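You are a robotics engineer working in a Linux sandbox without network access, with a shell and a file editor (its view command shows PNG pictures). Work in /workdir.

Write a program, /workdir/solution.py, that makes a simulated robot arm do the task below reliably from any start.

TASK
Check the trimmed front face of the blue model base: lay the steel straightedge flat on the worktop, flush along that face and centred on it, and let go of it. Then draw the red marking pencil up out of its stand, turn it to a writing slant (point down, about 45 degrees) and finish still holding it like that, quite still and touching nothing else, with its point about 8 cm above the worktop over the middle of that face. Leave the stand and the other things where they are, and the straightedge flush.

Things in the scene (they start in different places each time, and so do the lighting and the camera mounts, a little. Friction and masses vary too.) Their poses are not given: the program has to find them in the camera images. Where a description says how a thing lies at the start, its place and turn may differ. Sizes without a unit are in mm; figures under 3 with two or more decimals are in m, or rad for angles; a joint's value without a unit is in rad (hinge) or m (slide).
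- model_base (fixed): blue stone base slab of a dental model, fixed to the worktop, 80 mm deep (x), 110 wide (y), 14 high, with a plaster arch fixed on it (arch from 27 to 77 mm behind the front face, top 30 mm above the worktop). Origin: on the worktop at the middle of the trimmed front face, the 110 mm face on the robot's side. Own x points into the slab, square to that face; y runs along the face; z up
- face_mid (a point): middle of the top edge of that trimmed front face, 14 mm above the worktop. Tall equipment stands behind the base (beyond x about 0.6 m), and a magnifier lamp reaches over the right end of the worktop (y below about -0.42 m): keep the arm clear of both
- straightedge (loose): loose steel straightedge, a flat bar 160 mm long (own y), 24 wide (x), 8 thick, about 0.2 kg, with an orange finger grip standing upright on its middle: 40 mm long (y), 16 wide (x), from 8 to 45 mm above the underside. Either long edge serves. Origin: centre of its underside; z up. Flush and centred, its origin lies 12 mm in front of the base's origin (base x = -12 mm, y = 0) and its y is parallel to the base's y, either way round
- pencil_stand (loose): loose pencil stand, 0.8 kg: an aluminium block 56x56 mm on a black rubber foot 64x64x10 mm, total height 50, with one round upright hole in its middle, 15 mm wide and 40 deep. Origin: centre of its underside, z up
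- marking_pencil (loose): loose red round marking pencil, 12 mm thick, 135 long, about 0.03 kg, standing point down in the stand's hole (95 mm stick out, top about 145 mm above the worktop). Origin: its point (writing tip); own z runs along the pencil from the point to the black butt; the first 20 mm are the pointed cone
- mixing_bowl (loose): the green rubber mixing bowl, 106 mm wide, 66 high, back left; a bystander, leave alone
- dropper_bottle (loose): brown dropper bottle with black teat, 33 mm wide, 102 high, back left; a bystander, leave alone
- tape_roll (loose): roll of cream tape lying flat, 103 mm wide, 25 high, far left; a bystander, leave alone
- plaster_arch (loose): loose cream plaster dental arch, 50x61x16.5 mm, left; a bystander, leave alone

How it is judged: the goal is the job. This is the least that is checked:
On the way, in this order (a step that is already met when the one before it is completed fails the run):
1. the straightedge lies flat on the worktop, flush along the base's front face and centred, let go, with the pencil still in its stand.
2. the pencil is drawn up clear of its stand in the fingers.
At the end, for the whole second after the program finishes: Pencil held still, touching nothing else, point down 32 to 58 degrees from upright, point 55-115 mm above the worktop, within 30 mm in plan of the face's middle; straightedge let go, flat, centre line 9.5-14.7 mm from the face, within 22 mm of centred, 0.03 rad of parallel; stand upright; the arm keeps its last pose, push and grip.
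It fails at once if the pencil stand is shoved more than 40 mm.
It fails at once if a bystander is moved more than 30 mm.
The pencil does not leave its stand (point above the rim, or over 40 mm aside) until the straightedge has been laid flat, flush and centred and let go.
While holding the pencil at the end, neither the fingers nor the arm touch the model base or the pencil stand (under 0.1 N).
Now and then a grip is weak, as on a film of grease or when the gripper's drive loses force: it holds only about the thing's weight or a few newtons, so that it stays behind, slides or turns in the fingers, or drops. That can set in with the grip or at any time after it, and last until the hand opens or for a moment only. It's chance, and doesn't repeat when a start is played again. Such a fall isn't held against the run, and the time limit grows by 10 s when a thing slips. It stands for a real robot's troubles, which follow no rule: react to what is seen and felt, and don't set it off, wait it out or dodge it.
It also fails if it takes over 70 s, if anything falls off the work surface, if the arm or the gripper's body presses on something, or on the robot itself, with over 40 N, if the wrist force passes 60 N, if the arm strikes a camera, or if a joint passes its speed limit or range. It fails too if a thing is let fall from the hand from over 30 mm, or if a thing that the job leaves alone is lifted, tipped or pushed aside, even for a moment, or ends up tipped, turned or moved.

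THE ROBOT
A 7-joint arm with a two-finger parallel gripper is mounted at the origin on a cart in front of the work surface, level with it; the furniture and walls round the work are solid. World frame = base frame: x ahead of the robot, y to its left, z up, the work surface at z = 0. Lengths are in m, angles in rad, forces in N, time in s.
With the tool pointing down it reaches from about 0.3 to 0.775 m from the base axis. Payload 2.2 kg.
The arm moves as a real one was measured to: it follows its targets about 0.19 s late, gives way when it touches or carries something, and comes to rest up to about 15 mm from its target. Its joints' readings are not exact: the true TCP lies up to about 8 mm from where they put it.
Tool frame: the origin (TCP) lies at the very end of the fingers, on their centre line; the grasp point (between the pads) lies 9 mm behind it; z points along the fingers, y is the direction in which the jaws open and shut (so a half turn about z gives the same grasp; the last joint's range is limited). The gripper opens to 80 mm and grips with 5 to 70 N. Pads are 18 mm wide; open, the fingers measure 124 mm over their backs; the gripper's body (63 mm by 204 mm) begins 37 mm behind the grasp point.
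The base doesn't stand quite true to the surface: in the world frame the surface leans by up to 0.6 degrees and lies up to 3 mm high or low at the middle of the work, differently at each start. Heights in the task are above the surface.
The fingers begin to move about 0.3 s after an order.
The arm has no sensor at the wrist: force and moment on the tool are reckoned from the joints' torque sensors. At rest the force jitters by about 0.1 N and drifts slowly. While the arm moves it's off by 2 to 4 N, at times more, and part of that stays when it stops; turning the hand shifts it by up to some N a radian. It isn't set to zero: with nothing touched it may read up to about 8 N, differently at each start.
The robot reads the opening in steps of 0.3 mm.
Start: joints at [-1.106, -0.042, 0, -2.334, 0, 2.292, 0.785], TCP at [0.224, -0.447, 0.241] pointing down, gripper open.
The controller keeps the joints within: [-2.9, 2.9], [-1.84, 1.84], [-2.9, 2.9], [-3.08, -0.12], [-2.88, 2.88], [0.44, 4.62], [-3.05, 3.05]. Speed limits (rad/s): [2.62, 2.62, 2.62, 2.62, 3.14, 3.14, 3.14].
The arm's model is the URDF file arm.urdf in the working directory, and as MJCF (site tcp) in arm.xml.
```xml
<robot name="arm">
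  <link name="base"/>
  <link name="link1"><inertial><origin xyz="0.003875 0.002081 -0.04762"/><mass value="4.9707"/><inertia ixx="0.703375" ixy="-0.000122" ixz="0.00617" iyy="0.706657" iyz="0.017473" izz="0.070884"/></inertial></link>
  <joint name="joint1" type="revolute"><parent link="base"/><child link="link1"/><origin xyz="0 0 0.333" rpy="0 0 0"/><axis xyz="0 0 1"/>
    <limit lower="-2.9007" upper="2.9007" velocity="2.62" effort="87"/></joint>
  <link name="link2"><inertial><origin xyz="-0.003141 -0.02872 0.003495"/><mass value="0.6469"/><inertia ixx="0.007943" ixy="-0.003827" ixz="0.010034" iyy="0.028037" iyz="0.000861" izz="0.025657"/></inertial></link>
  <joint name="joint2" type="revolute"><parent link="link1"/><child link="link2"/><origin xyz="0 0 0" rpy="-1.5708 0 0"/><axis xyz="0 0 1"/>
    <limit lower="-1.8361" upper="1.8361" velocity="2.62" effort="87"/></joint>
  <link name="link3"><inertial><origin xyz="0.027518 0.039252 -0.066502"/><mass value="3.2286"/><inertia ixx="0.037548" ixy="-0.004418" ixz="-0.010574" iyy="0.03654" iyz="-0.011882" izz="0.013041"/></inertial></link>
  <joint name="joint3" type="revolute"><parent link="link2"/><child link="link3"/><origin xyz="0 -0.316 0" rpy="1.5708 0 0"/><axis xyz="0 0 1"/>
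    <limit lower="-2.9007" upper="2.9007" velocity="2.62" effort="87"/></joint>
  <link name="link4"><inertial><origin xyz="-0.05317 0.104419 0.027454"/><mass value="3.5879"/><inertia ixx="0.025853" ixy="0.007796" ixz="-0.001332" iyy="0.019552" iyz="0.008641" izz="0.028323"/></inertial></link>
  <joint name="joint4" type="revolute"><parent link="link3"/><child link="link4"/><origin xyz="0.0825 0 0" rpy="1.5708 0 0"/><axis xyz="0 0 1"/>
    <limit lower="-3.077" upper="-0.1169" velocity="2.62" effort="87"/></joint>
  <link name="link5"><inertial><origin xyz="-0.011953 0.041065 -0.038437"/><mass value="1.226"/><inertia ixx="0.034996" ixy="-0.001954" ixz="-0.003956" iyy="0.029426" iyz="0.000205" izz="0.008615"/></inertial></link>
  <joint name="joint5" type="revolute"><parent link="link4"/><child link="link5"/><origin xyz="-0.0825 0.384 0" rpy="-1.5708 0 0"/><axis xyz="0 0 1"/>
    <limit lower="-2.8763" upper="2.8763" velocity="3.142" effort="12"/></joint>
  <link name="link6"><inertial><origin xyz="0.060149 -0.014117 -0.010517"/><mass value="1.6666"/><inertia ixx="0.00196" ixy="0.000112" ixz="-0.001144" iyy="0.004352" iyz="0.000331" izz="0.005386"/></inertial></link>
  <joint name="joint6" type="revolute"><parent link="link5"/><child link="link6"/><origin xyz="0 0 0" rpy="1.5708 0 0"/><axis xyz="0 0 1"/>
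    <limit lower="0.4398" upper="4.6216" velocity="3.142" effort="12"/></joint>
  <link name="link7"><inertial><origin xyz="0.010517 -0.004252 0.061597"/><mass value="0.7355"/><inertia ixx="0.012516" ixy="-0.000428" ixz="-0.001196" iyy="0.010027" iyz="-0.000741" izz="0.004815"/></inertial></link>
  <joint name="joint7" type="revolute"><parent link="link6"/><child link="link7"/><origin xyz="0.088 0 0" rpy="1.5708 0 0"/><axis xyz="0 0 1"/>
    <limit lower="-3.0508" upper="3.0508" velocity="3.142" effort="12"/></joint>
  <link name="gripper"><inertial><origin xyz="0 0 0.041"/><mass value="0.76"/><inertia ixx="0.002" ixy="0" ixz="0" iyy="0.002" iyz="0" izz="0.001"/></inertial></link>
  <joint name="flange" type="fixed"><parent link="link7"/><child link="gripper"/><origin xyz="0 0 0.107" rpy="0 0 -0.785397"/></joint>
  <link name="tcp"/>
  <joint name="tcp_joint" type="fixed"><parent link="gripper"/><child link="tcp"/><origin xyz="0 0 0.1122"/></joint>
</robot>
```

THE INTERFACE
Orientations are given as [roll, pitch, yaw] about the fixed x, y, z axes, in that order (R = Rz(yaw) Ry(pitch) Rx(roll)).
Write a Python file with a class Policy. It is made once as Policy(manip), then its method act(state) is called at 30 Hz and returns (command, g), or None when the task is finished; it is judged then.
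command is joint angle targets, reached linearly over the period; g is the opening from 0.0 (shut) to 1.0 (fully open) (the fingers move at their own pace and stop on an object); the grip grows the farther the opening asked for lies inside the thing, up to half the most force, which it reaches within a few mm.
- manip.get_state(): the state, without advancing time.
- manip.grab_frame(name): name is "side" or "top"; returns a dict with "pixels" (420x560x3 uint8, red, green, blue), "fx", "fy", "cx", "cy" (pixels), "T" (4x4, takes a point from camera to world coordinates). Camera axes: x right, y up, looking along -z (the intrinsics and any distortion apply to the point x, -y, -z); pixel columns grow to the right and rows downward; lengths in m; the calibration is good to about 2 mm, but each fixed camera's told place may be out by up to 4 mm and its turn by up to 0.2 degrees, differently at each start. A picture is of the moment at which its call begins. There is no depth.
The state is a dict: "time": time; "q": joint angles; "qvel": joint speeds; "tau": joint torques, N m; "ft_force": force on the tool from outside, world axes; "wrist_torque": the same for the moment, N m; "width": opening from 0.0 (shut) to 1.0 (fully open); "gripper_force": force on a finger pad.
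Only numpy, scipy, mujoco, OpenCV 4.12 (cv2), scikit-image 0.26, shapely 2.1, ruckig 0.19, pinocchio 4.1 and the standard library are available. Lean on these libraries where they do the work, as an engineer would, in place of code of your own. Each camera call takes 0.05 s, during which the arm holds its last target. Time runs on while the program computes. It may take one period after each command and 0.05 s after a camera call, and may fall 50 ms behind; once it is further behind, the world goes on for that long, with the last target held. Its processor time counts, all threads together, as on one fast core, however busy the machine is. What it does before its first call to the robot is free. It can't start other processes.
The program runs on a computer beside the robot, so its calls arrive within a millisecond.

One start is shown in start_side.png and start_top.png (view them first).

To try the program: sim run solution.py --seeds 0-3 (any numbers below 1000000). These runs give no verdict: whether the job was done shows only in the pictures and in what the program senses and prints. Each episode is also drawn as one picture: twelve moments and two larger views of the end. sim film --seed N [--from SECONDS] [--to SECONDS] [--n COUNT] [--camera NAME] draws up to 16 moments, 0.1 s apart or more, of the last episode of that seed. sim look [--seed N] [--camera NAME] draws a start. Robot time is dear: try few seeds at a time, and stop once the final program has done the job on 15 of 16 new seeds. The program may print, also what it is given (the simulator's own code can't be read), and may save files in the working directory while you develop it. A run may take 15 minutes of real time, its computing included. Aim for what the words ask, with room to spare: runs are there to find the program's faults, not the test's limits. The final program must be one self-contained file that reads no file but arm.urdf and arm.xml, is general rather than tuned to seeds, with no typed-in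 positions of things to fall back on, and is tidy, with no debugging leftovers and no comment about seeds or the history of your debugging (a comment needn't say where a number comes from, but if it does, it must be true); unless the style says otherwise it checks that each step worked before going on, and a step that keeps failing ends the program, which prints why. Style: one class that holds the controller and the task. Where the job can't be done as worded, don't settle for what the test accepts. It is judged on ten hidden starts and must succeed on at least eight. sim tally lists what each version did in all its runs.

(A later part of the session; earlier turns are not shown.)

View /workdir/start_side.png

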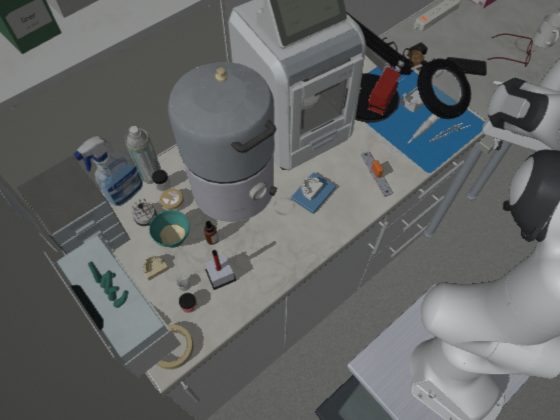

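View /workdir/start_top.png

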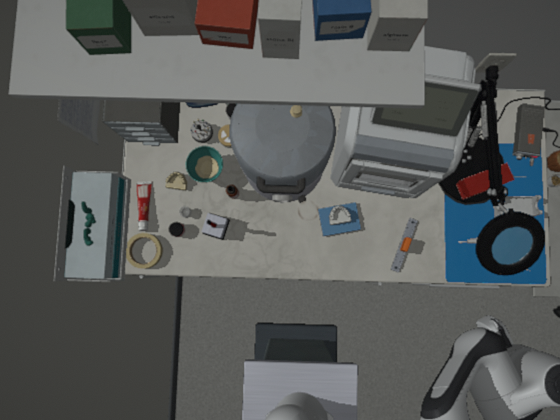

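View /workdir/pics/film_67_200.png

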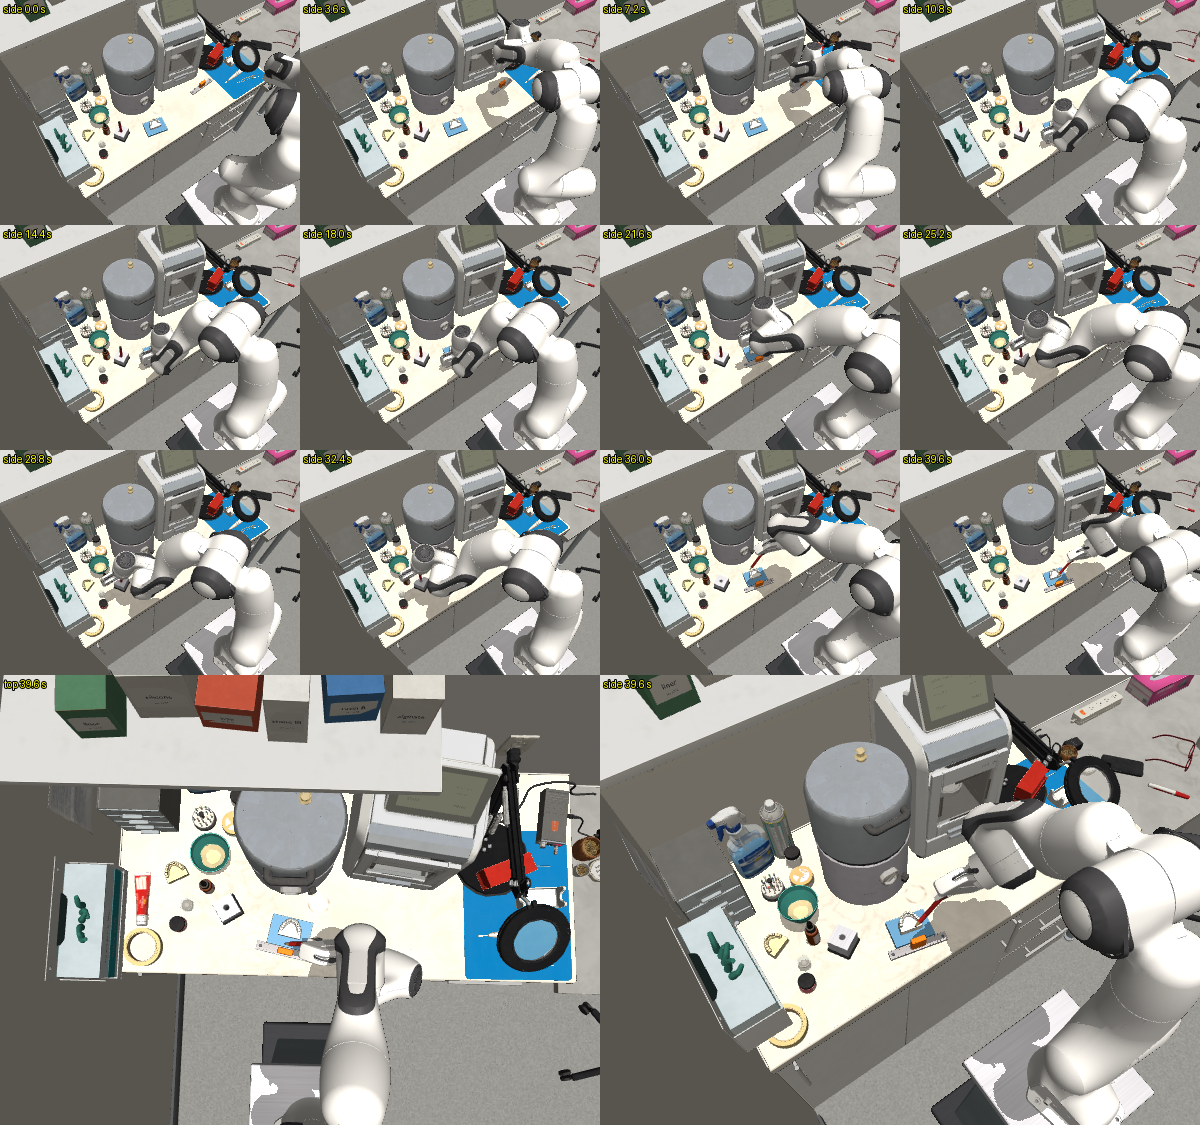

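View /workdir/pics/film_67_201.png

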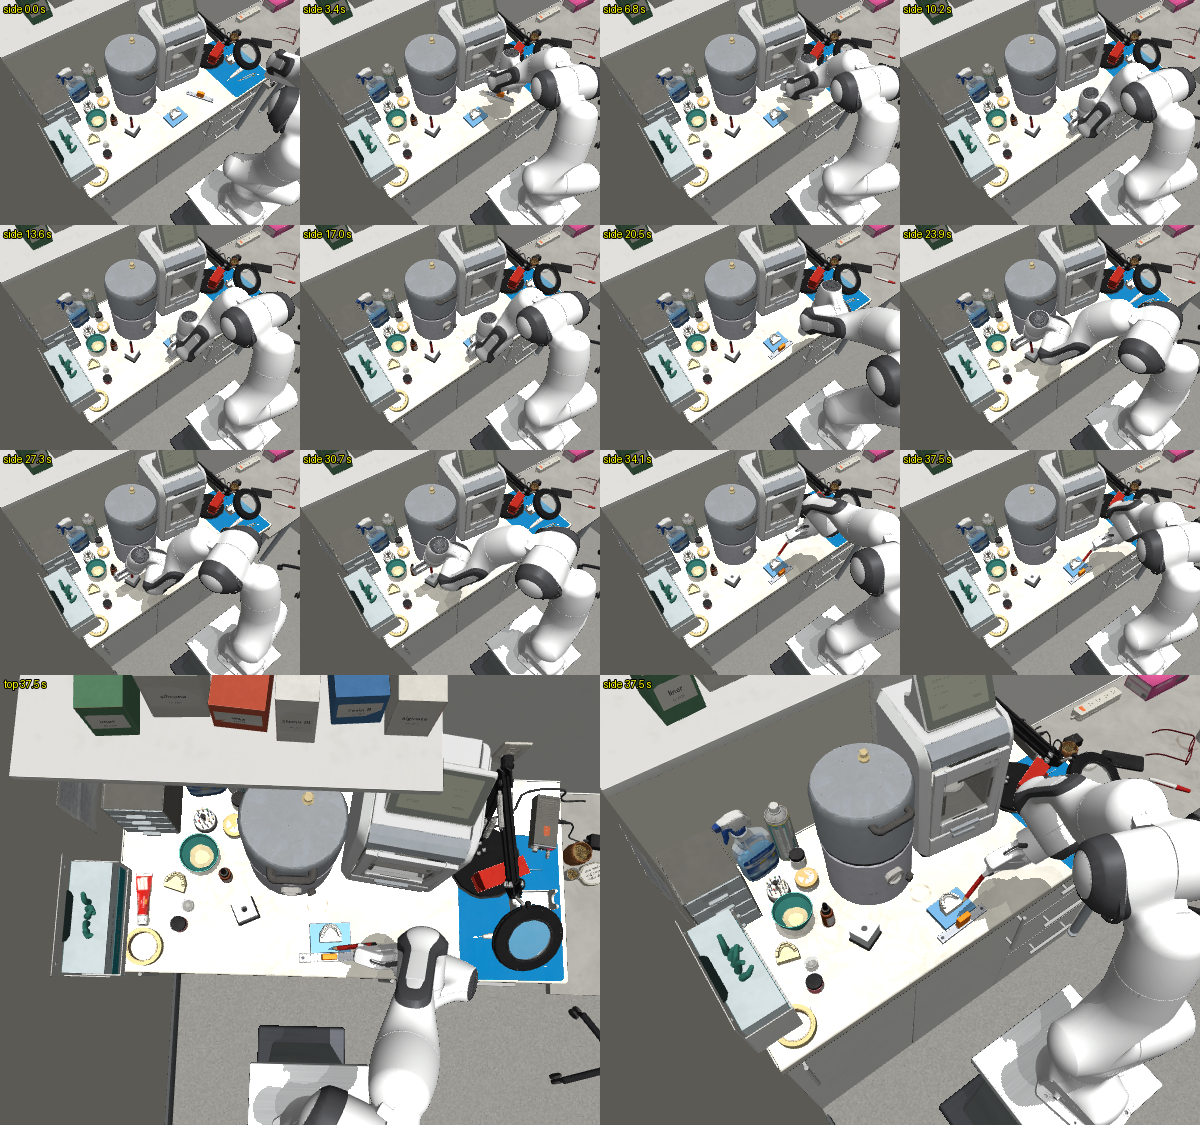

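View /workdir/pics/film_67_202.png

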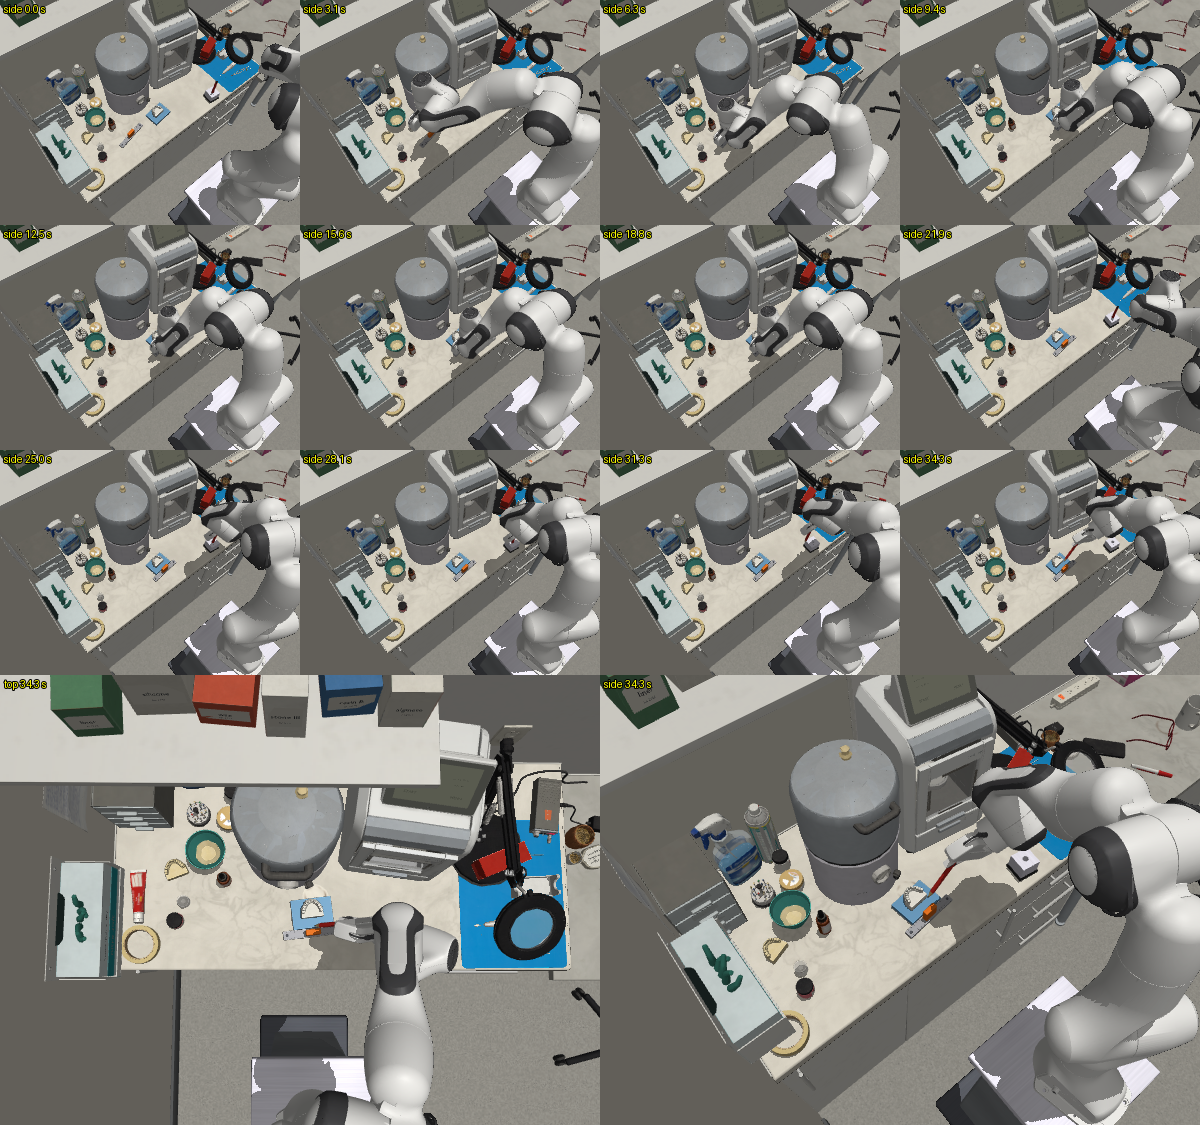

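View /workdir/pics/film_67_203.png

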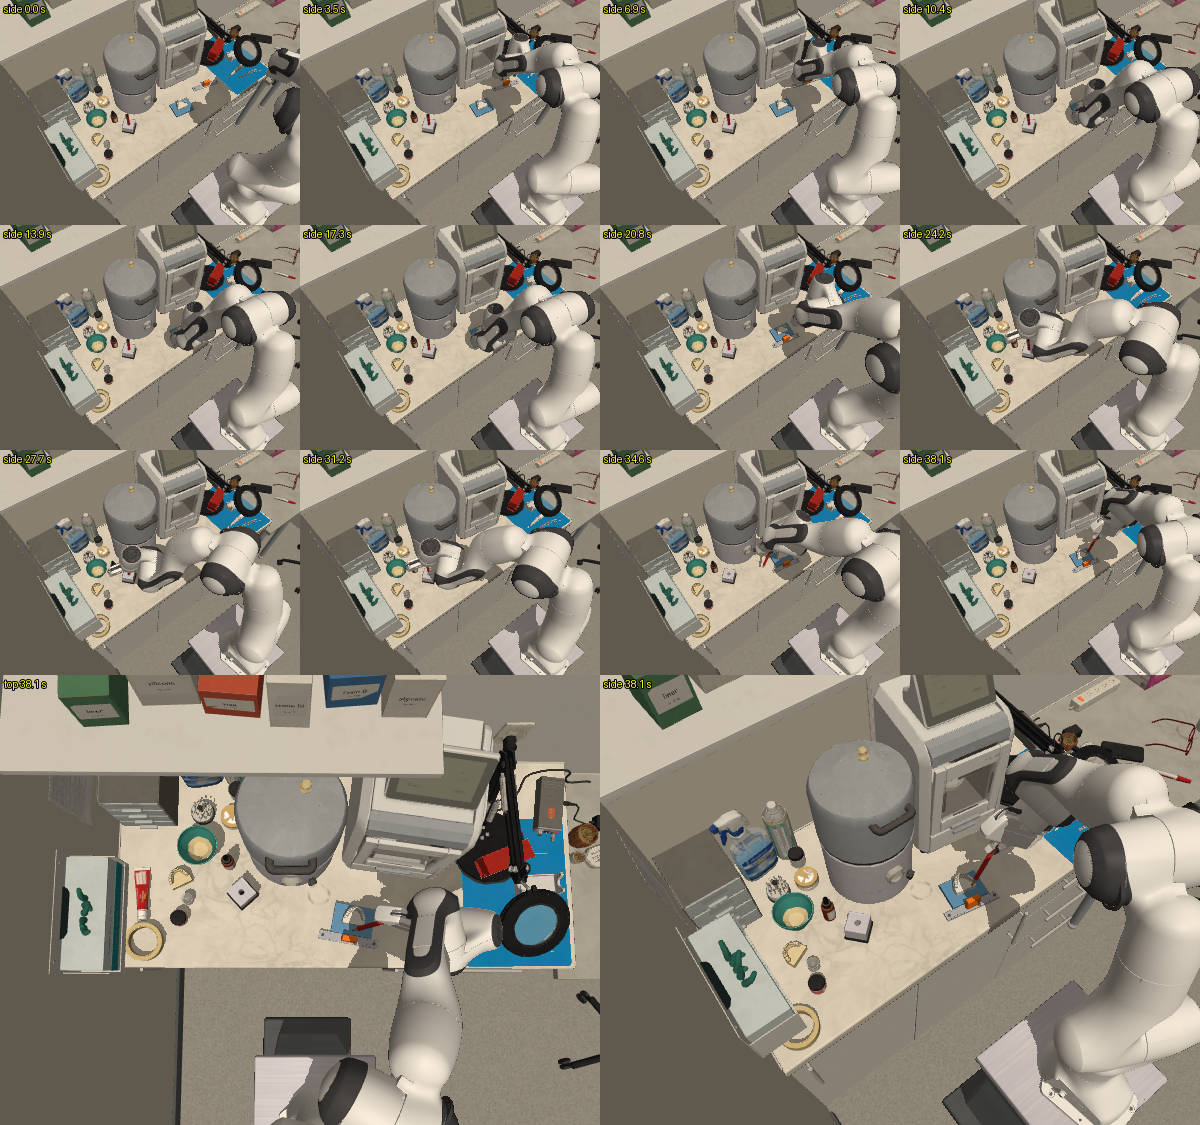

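```bash
cd /workdir && mk(){ (cat solution.py hook.py; echo "EVENTS=$1;PUTBACK=$2"; cat inj.py) > inj_run.py; }; mk "[('present_pencil/settle',0,.4)]" 0; sim run inj_run.py --seeds 101; sim tally | tail -3
```

```text
seed 101: ran (52.98 s, 0.57 s of it while the program computed)
  peaks (forces smoothed over 0.04 s; joint_speed as a share of its limit): {'wrist_N': 9.06, 'joint_speed': 0.46}
  printed:
      t 0.0 shift [-0.9  1.5  0. ] at [ 0.22 -0.44  0.25  0.    0.   -1.11]
    Straightedge: gap 0.9 mm, off centre 300.8 mm, skew 1.158 rad
      t 17.1 shift [-0.9  1.5 -0.9] at [ 0.49 -0.09  0.02  0.    0.    0.07]
      t 18.6 shift [-3.2  1.4 -0.9] at [ 0.5  -0.09  0.02  0.    0.    0.07]
      t 22.3 shift [-3.4  4.1 -0.9] at [ 0.27 -0.27  0.25  0.    0.   -0.  ]
    Straightedge: gap 0.3 mm, off centre 2.7 mm, skew 0.003 rad
      t 22.3 standing [0. 0. 1.]
      pinch dF [-0.39  1.29  0.13] gave [0. 0.] w 11.7 cmd 11.4 f 9.7
      INJECT 35.8 present_pencil/settle
      held -2 111 0.31
      held -0 139 0.27
      held 12 100 0.63
    The pencil slipped out of the fingers.
    The pencil lies on the straightedge, which therefore cannot be checked again.
      t 41.2 standing None
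      fallen namespace(point=array([ 0.5122682 , -0.09188614,  0.01437313]), axis=array([-0.15518248, -0.98770673, -0.01881002]))
      fallen namespace(point=array([ 0.51232769, -0.09150539,  0.01438316]), axis=array([-0.15516816, -0.98770635, -0.01894742]))
      held -0 96 -1.09
      held -0 96 -1.09
    Pencil: slant 40 deg, point off its aim by [ 4. -5. -7.] mm
     | free 45/45 pk0.7/6 | HIT 26/46 pk7.2/8 | HIT 16/29 pk5.7/6 | HIT 16/28 pk3.2/5 | HIT 13/27 pk4.7/5 | free 49/48 pk1.5/6 | free 47/46 pk2.2/6 | HIT 31/34 pk3.0/5
    log 389245
seed 101 drawn, picture: /workdir/pics/film_68_101.png
1 run
version 13, inj_run.py: 3 runs, on seeds 6,100-101; peak wrist force 13 N, highest fall 46 mm, largest shift of a thing to be left alone 0 mm
version 14, solution.py as it stands: 4 runs, on seeds 200-203; peak wrist force 12 N, highest fall 0 mm, largest shift of a thing to be left alone 0 mm
version 15, inj_run.py: 1 runs, on seeds 101; peak wrist force 9 N, highest fall 20 mm, largest shift of a thing to be left alone 0 mm
```

View /workdir/pics/film_68_101.png

```bash
cd /workdir && sim run solution.py --seeds 204-207
```

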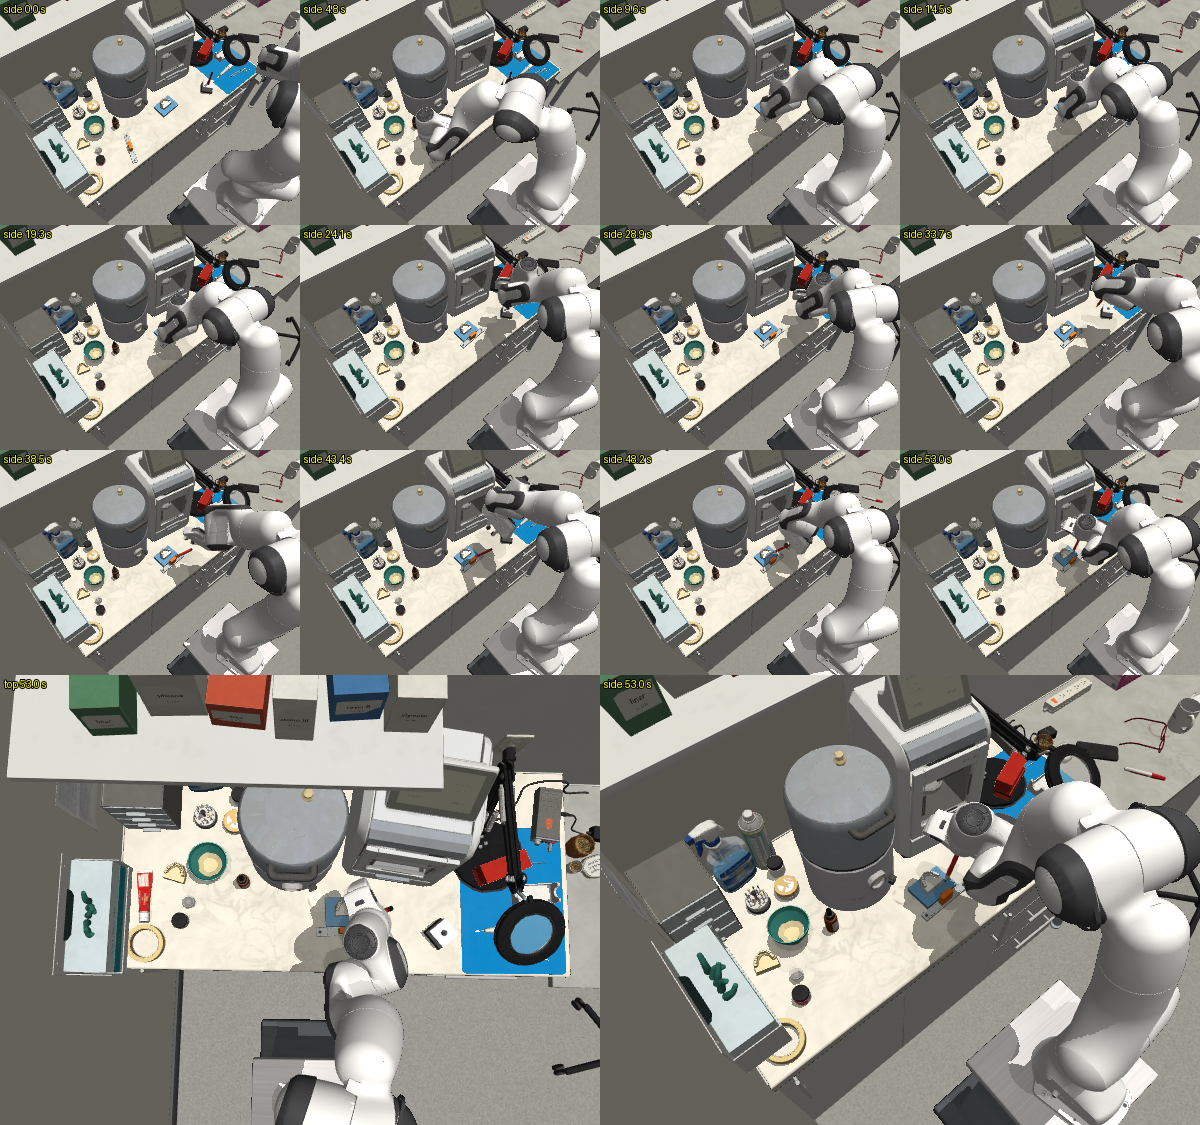

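```text
seed 204: ran (37.71 s, 0.64 s of it while the program computed)
  peaks (forces smoothed over 0.04 s; joint_speed as a share of its limit): {'wrist_N': 9.73, 'joint_speed': 0.47}
  printed:
    Straightedge: gap -8.1 mm, off centre -199.9 mm, skew -0.608 rad
    Straightedge: gap 0.4 mm, off centre 1.0 mm, skew 0.001 rad
    Pencil: slant 45 deg, point off its aim by [ 3.  5. -2.] mm
seed 205: ran (42.63 s, 0.62 s of it while the program computed)
  peaks (forces smoothed over 0.04 s; joint_speed as a share of its limit): {'wrist_N': 8.43, 'joint_speed': 0.46}
  printed:
    Straightedge: gap -48.8 mm, off centre -212.8 mm, skew -1.153 rad
    Straightedge: gap 0.4 mm, off centre 3.4 mm, skew -0.003 rad
    Pencil: slant 45 deg, point off its aim by [5. 5. 0.] mm
seed 206: ran (36.13 s, 0.76 s of it while the program computed)
  peaks (forces smoothed over 0.04 s; joint_speed as a share of its limit): {'wrist_N': 9.42, 'joint_speed': 0.46}
  printed:
    Straightedge: gap -16.8 mm, off centre 342.1 mm, skew -1.283 rad
    Straightedge: gap 0.1 mm, off centre 7.7 mm, skew -0.003 rad
    Pencil: slant 45 deg, point off its aim by [-9.  1.  1.] mm
seed 207: ran (35.43 s, 0.23 s of it while the program computed)
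  peaks (forces smoothed over 0.04 s; joint_speed as a share of its limit): {'wrist_N': 10.15, 'joint_speed': 0.48}
  printed:
    Straightedge: gap -48.1 mm, off centre 239.2 mm, skew 0.877 rad
    Straightedge: gap -0.2 mm, off centre 1.4 mm, skew -0.005 rad
    Pencil: slant 45 deg, point off its aim by [ 7.  8. -1.] mm
seed 204 drawn, picture: /workdir/pics/film_72_204.png
seed 205 drawn, picture: /workdir/pics/film_72_205.png
seed 206 drawn, picture: /workdir/pics/film_72_206.png
seed 207 drawn, picture: /workdir/pics/film_72_207.png
4 run
```

```bash
cd /workdir && cat > ends.py <<'E'
import sys,glob,cv2,numpy as np
rows=[]
for s in sys.argv[1:]:
    im=cv2.imread(sorted(glob.glob(f'pics/film_*_{s}.png'))[-1])
    a=cv2.resize(im[40:200,50:280],None,fx=2,fy=2,interpolation=cv2.INTER_CUBIC)
    b=cv2.resize(im[820:1000,130:500],(658,320),interpolation=cv2.INTER_CUBIC)
    c=cv2.resize(im[790:1020,740:1100],(500,320),interpolation=cv2.INTER_CUBIC)
    r=np.hstack([a,b,c]);cv2.putText(r,s,(5,25),0,.8,(0,255,255),2);rows.append(r)
cv2.imwrite('z.png',np.vstack(rows))
E
python ends.py 204 205 206 207
```

View /workdir/z.png

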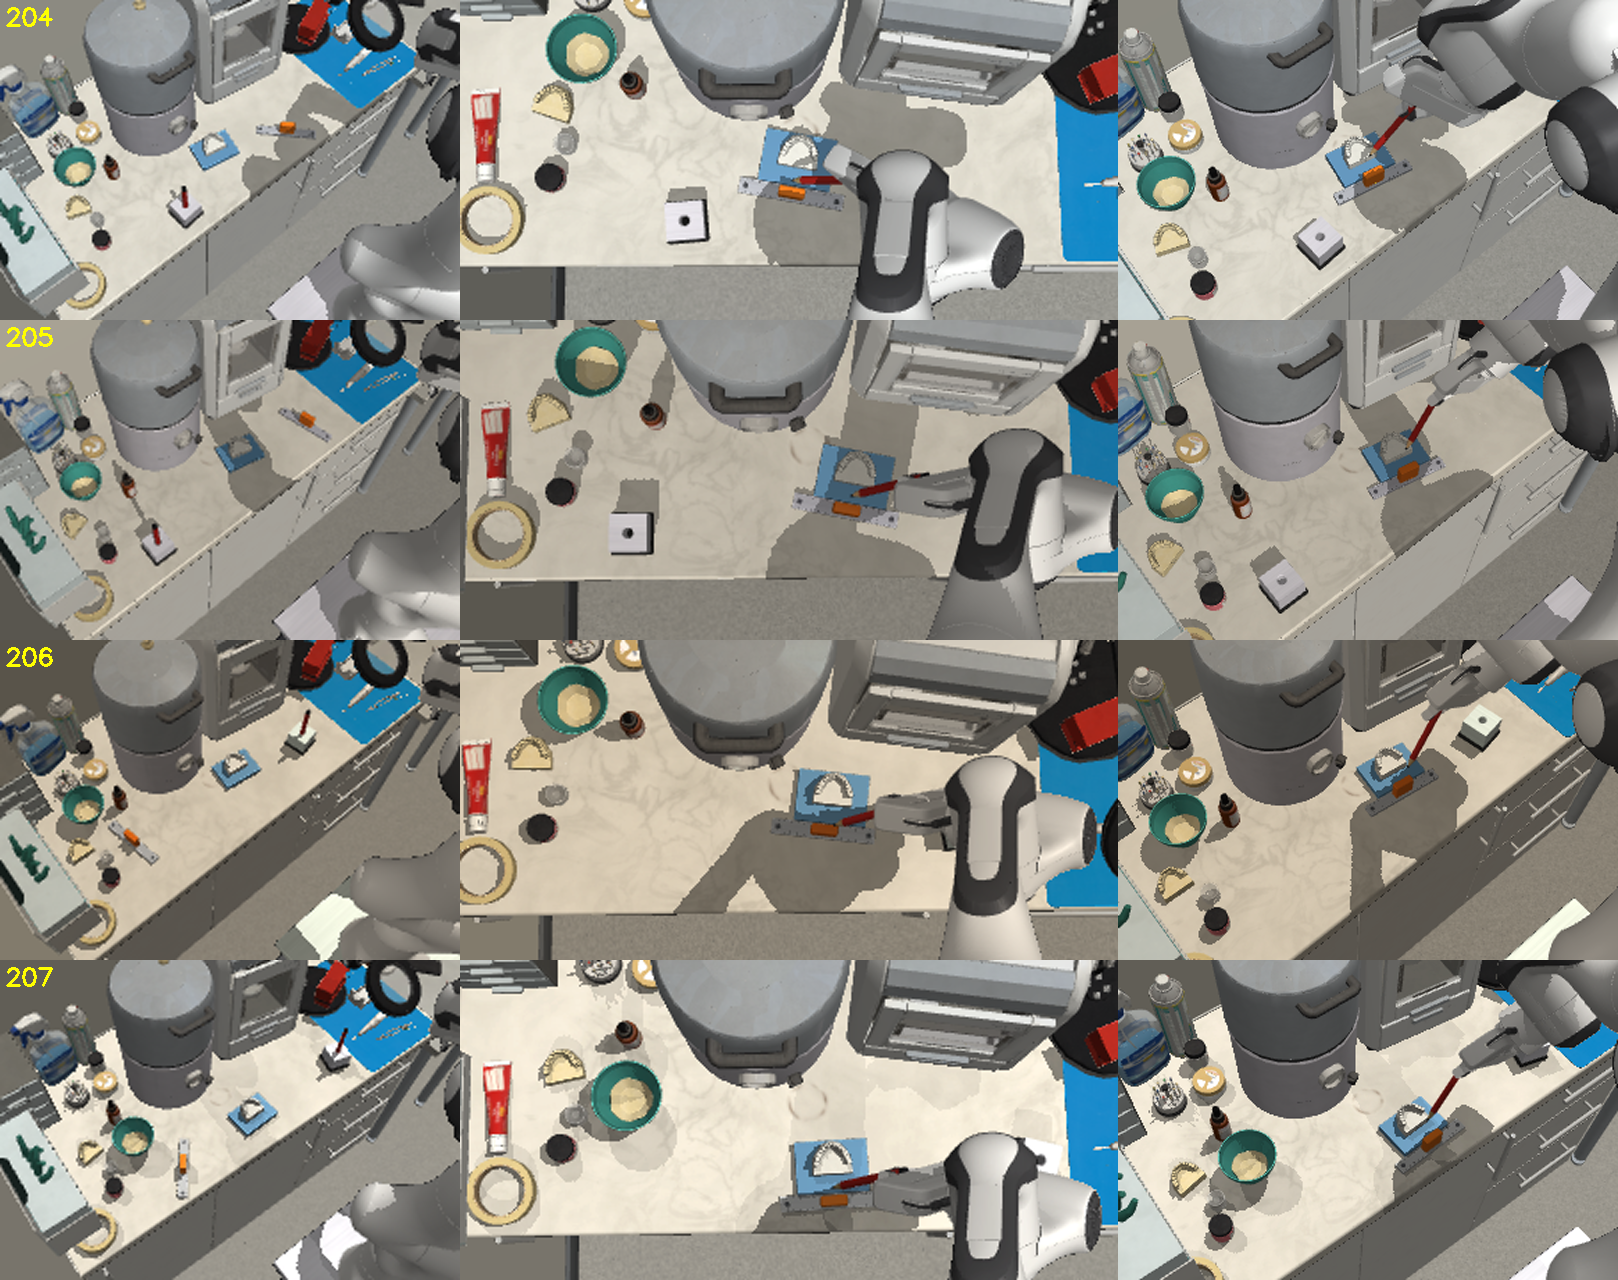

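```bash
cd /workdir && sim run solution.py --seeds 208-211 && python ends.py 208 209 210 211
```

View /workdir/z.png

```text
seed 208: ran (33.16 s, 0.53 s of it while the program computed)
  peaks (forces smoothed over 0.04 s; joint_speed as a share of its limit): {'wrist_N': 9.8, 'joint_speed': 0.46}
  printed:
    Straightedge: gap -155.1 mm, off centre 213.0 mm, skew -0.303 rad
    Straightedge: gap -0.1 mm, off centre -0.1 mm, skew -0.003 rad
    Pencil: slant 45 deg, point off its aim by [-0.  5. -0.] mm
seed 209: ran (33.87 s, 0.37 s of it while the program computed)
  peaks (forces smoothed over 0.04 s; joint_speed as a share of its limit): {'wrist_N': 10.66, 'joint_speed': 0.39}
  printed:
    Straightedge: gap 24.1 mm, off centre 259.0 mm, skew 1.059 rad
    Straightedge: gap 0.1 mm, off centre -0.7 mm, skew -0.003 rad
    Pencil: slant 44 deg, point off its aim by [ 4.  3. -2.] mm
seed 210: ran (34.13 s, 0.36 s of it while the program computed)
  peaks (forces smoothed over 0.04 s; joint_speed as a share of its limit): {'wrist_N': 9.13, 'joint_speed': 0.36}
  printed:
    Straightedge: gap 23.2 mm, off centre 206.8 mm, skew -0.023 rad
    Straightedge: gap 0.1 mm, off centre -0.5 mm, skew -0.007 rad
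    Pencil: slant 45 deg, point off its aim by [4. 3. 3.] mm
seed 211: ran (32.98 s, 0.75 s of it while the program computed)
  peaks (forces smoothed over 0.04 s; joint_speed as a share of its limit): {'wrist_N': 9.14, 'joint_speed': 0.45}
  printed:
    Straightedge: gap -27.0 mm, off centre -161.1 mm, skew 0.940 rad
    Straightedge: gap -0.3 mm, off centre -2.2 mm, skew -0.005 rad
    Pencil: slant 45 deg, point off its aim by [ 4.  4. -0.] mm
seed 208 drawn, picture: /workdir/pics/film_76_208.png
seed 209 drawn, picture: /workdir/pics/film_76_209.png
seed 210 drawn, picture: /workdir/pics/film_76_210.png
seed 211 drawn, picture: /workdir/pics/film_76_211.png
4 run
```

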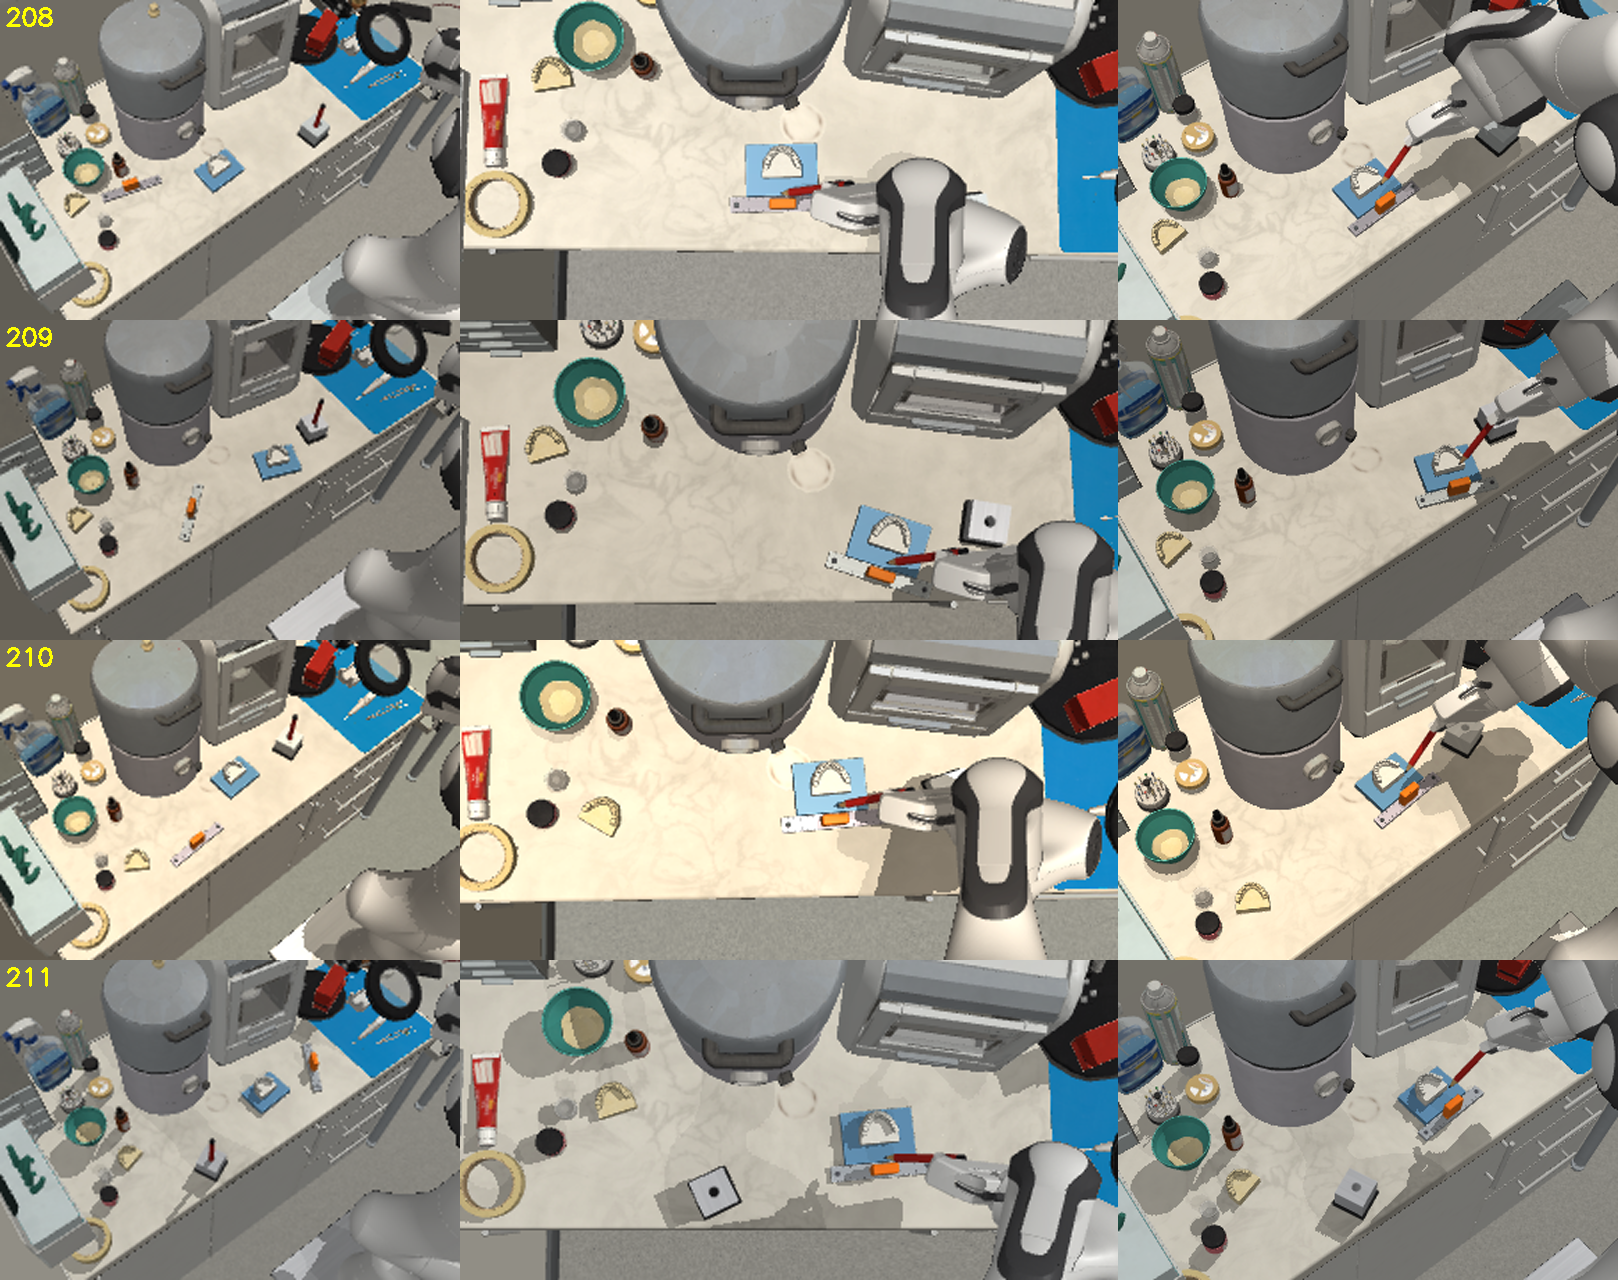

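```bash
cd /workdir && sim run solution.py --seeds 212-215 && python ends.py 212 213 214 215; sim tally | tail -3
```

View /workdir/z.png

```text
seed 212: ran (53.33 s, 0.67 s of it while the program computed)
  peaks (forces smoothed over 0.04 s; joint_speed as a share of its limit): {'wrist_N': 7.89, 'joint_speed': 0.46}
  printed:
    Straightedge: gap -158.9 mm, off centre 364.0 mm, skew -1.276 rad
    A neighbour keeps the straightedge 14 mm off centre.
    Straightedge: gap 0.3 mm, off centre 39.5 mm, skew -0.006 rad
    A neighbour keeps the straightedge 14 mm off centre.
    Straightedge: gap -0.1 mm, off centre 15.8 mm, skew 0.001 rad
    A neighbour keeps the straightedge 14 mm off centre.
    Pencil: slant 45 deg, point off its aim by [3. 2. 2.] mm
seed 213: ran (42.02 s, 0.42 s of it while the program computed)
  peaks (forces smoothed over 0.04 s; joint_speed as a share of its limit): {'wrist_N': 8.63, 'joint_speed': 0.46}
  printed:
    Straightedge: gap -3.7 mm, off centre -201.3 mm, skew -1.475 rad
    Straightedge: gap 0.7 mm, off centre 2.2 mm, skew 0.003 rad
    Pencil: slant 45 deg, point off its aim by [8. 5. 0.] mm
seed 214: ran (34.24 s, 0.34 s of it while the program computed)
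  peaks (forces smoothed over 0.04 s; joint_speed as a share of its limit): {'wrist_N': 6.92, 'joint_speed': 0.35}
  printed:
    Straightedge: gap -50.6 mm, off centre 232.5 mm, skew 0.583 rad
    Straightedge: gap 0.5 mm, off centre 3.2 mm, skew -0.001 rad
    Pencil: slant 45 deg, point off its aim by [2. 3. 1.] mm
seed 215: ran (35.56 s, 0.49 s of it while the program computed)
  peaks (forces smoothed over 0.04 s; joint_speed as a share of its limit): {'wrist_N': 11.74, 'joint_speed': 0.47}
  printed:
    Straightedge: gap 51.8 mm, off centre -283.5 mm, skew -1.454 rad
    Straightedge: gap -0.2 mm, off centre 5.1 mm, skew -0.001 rad
    Pencil: slant 45 deg, point off its aim by [3. 4. 1.] mm
seed 212 drawn, picture: /workdir/pics/film_80_212.png
seed 213 drawn, picture: /workdir/pics/film_80_213.png
seed 214 drawn, picture: /workdir/pics/film_80_214.png
seed 215 drawn, picture: /workdir/pics/film_80_215.png
4 run
version 13, inj_run.py: 3 runs, on seeds 6,100-101; peak wrist force 13 N, highest fall 46 mm, largest shift of a thing to be left alone 0 mm
version 14, solution.py as it stands: 16 runs, on seeds 200-215; peak wrist force 12 N, highest fall 0 mm, largest shift of a thing to be left alone 4 mm
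version 15, inj_run.py: 1 runs, on seeds 101; peak wrist force 9 N, highest fall 20 mm, largest shift of a thing to be left alone 0 mm
```

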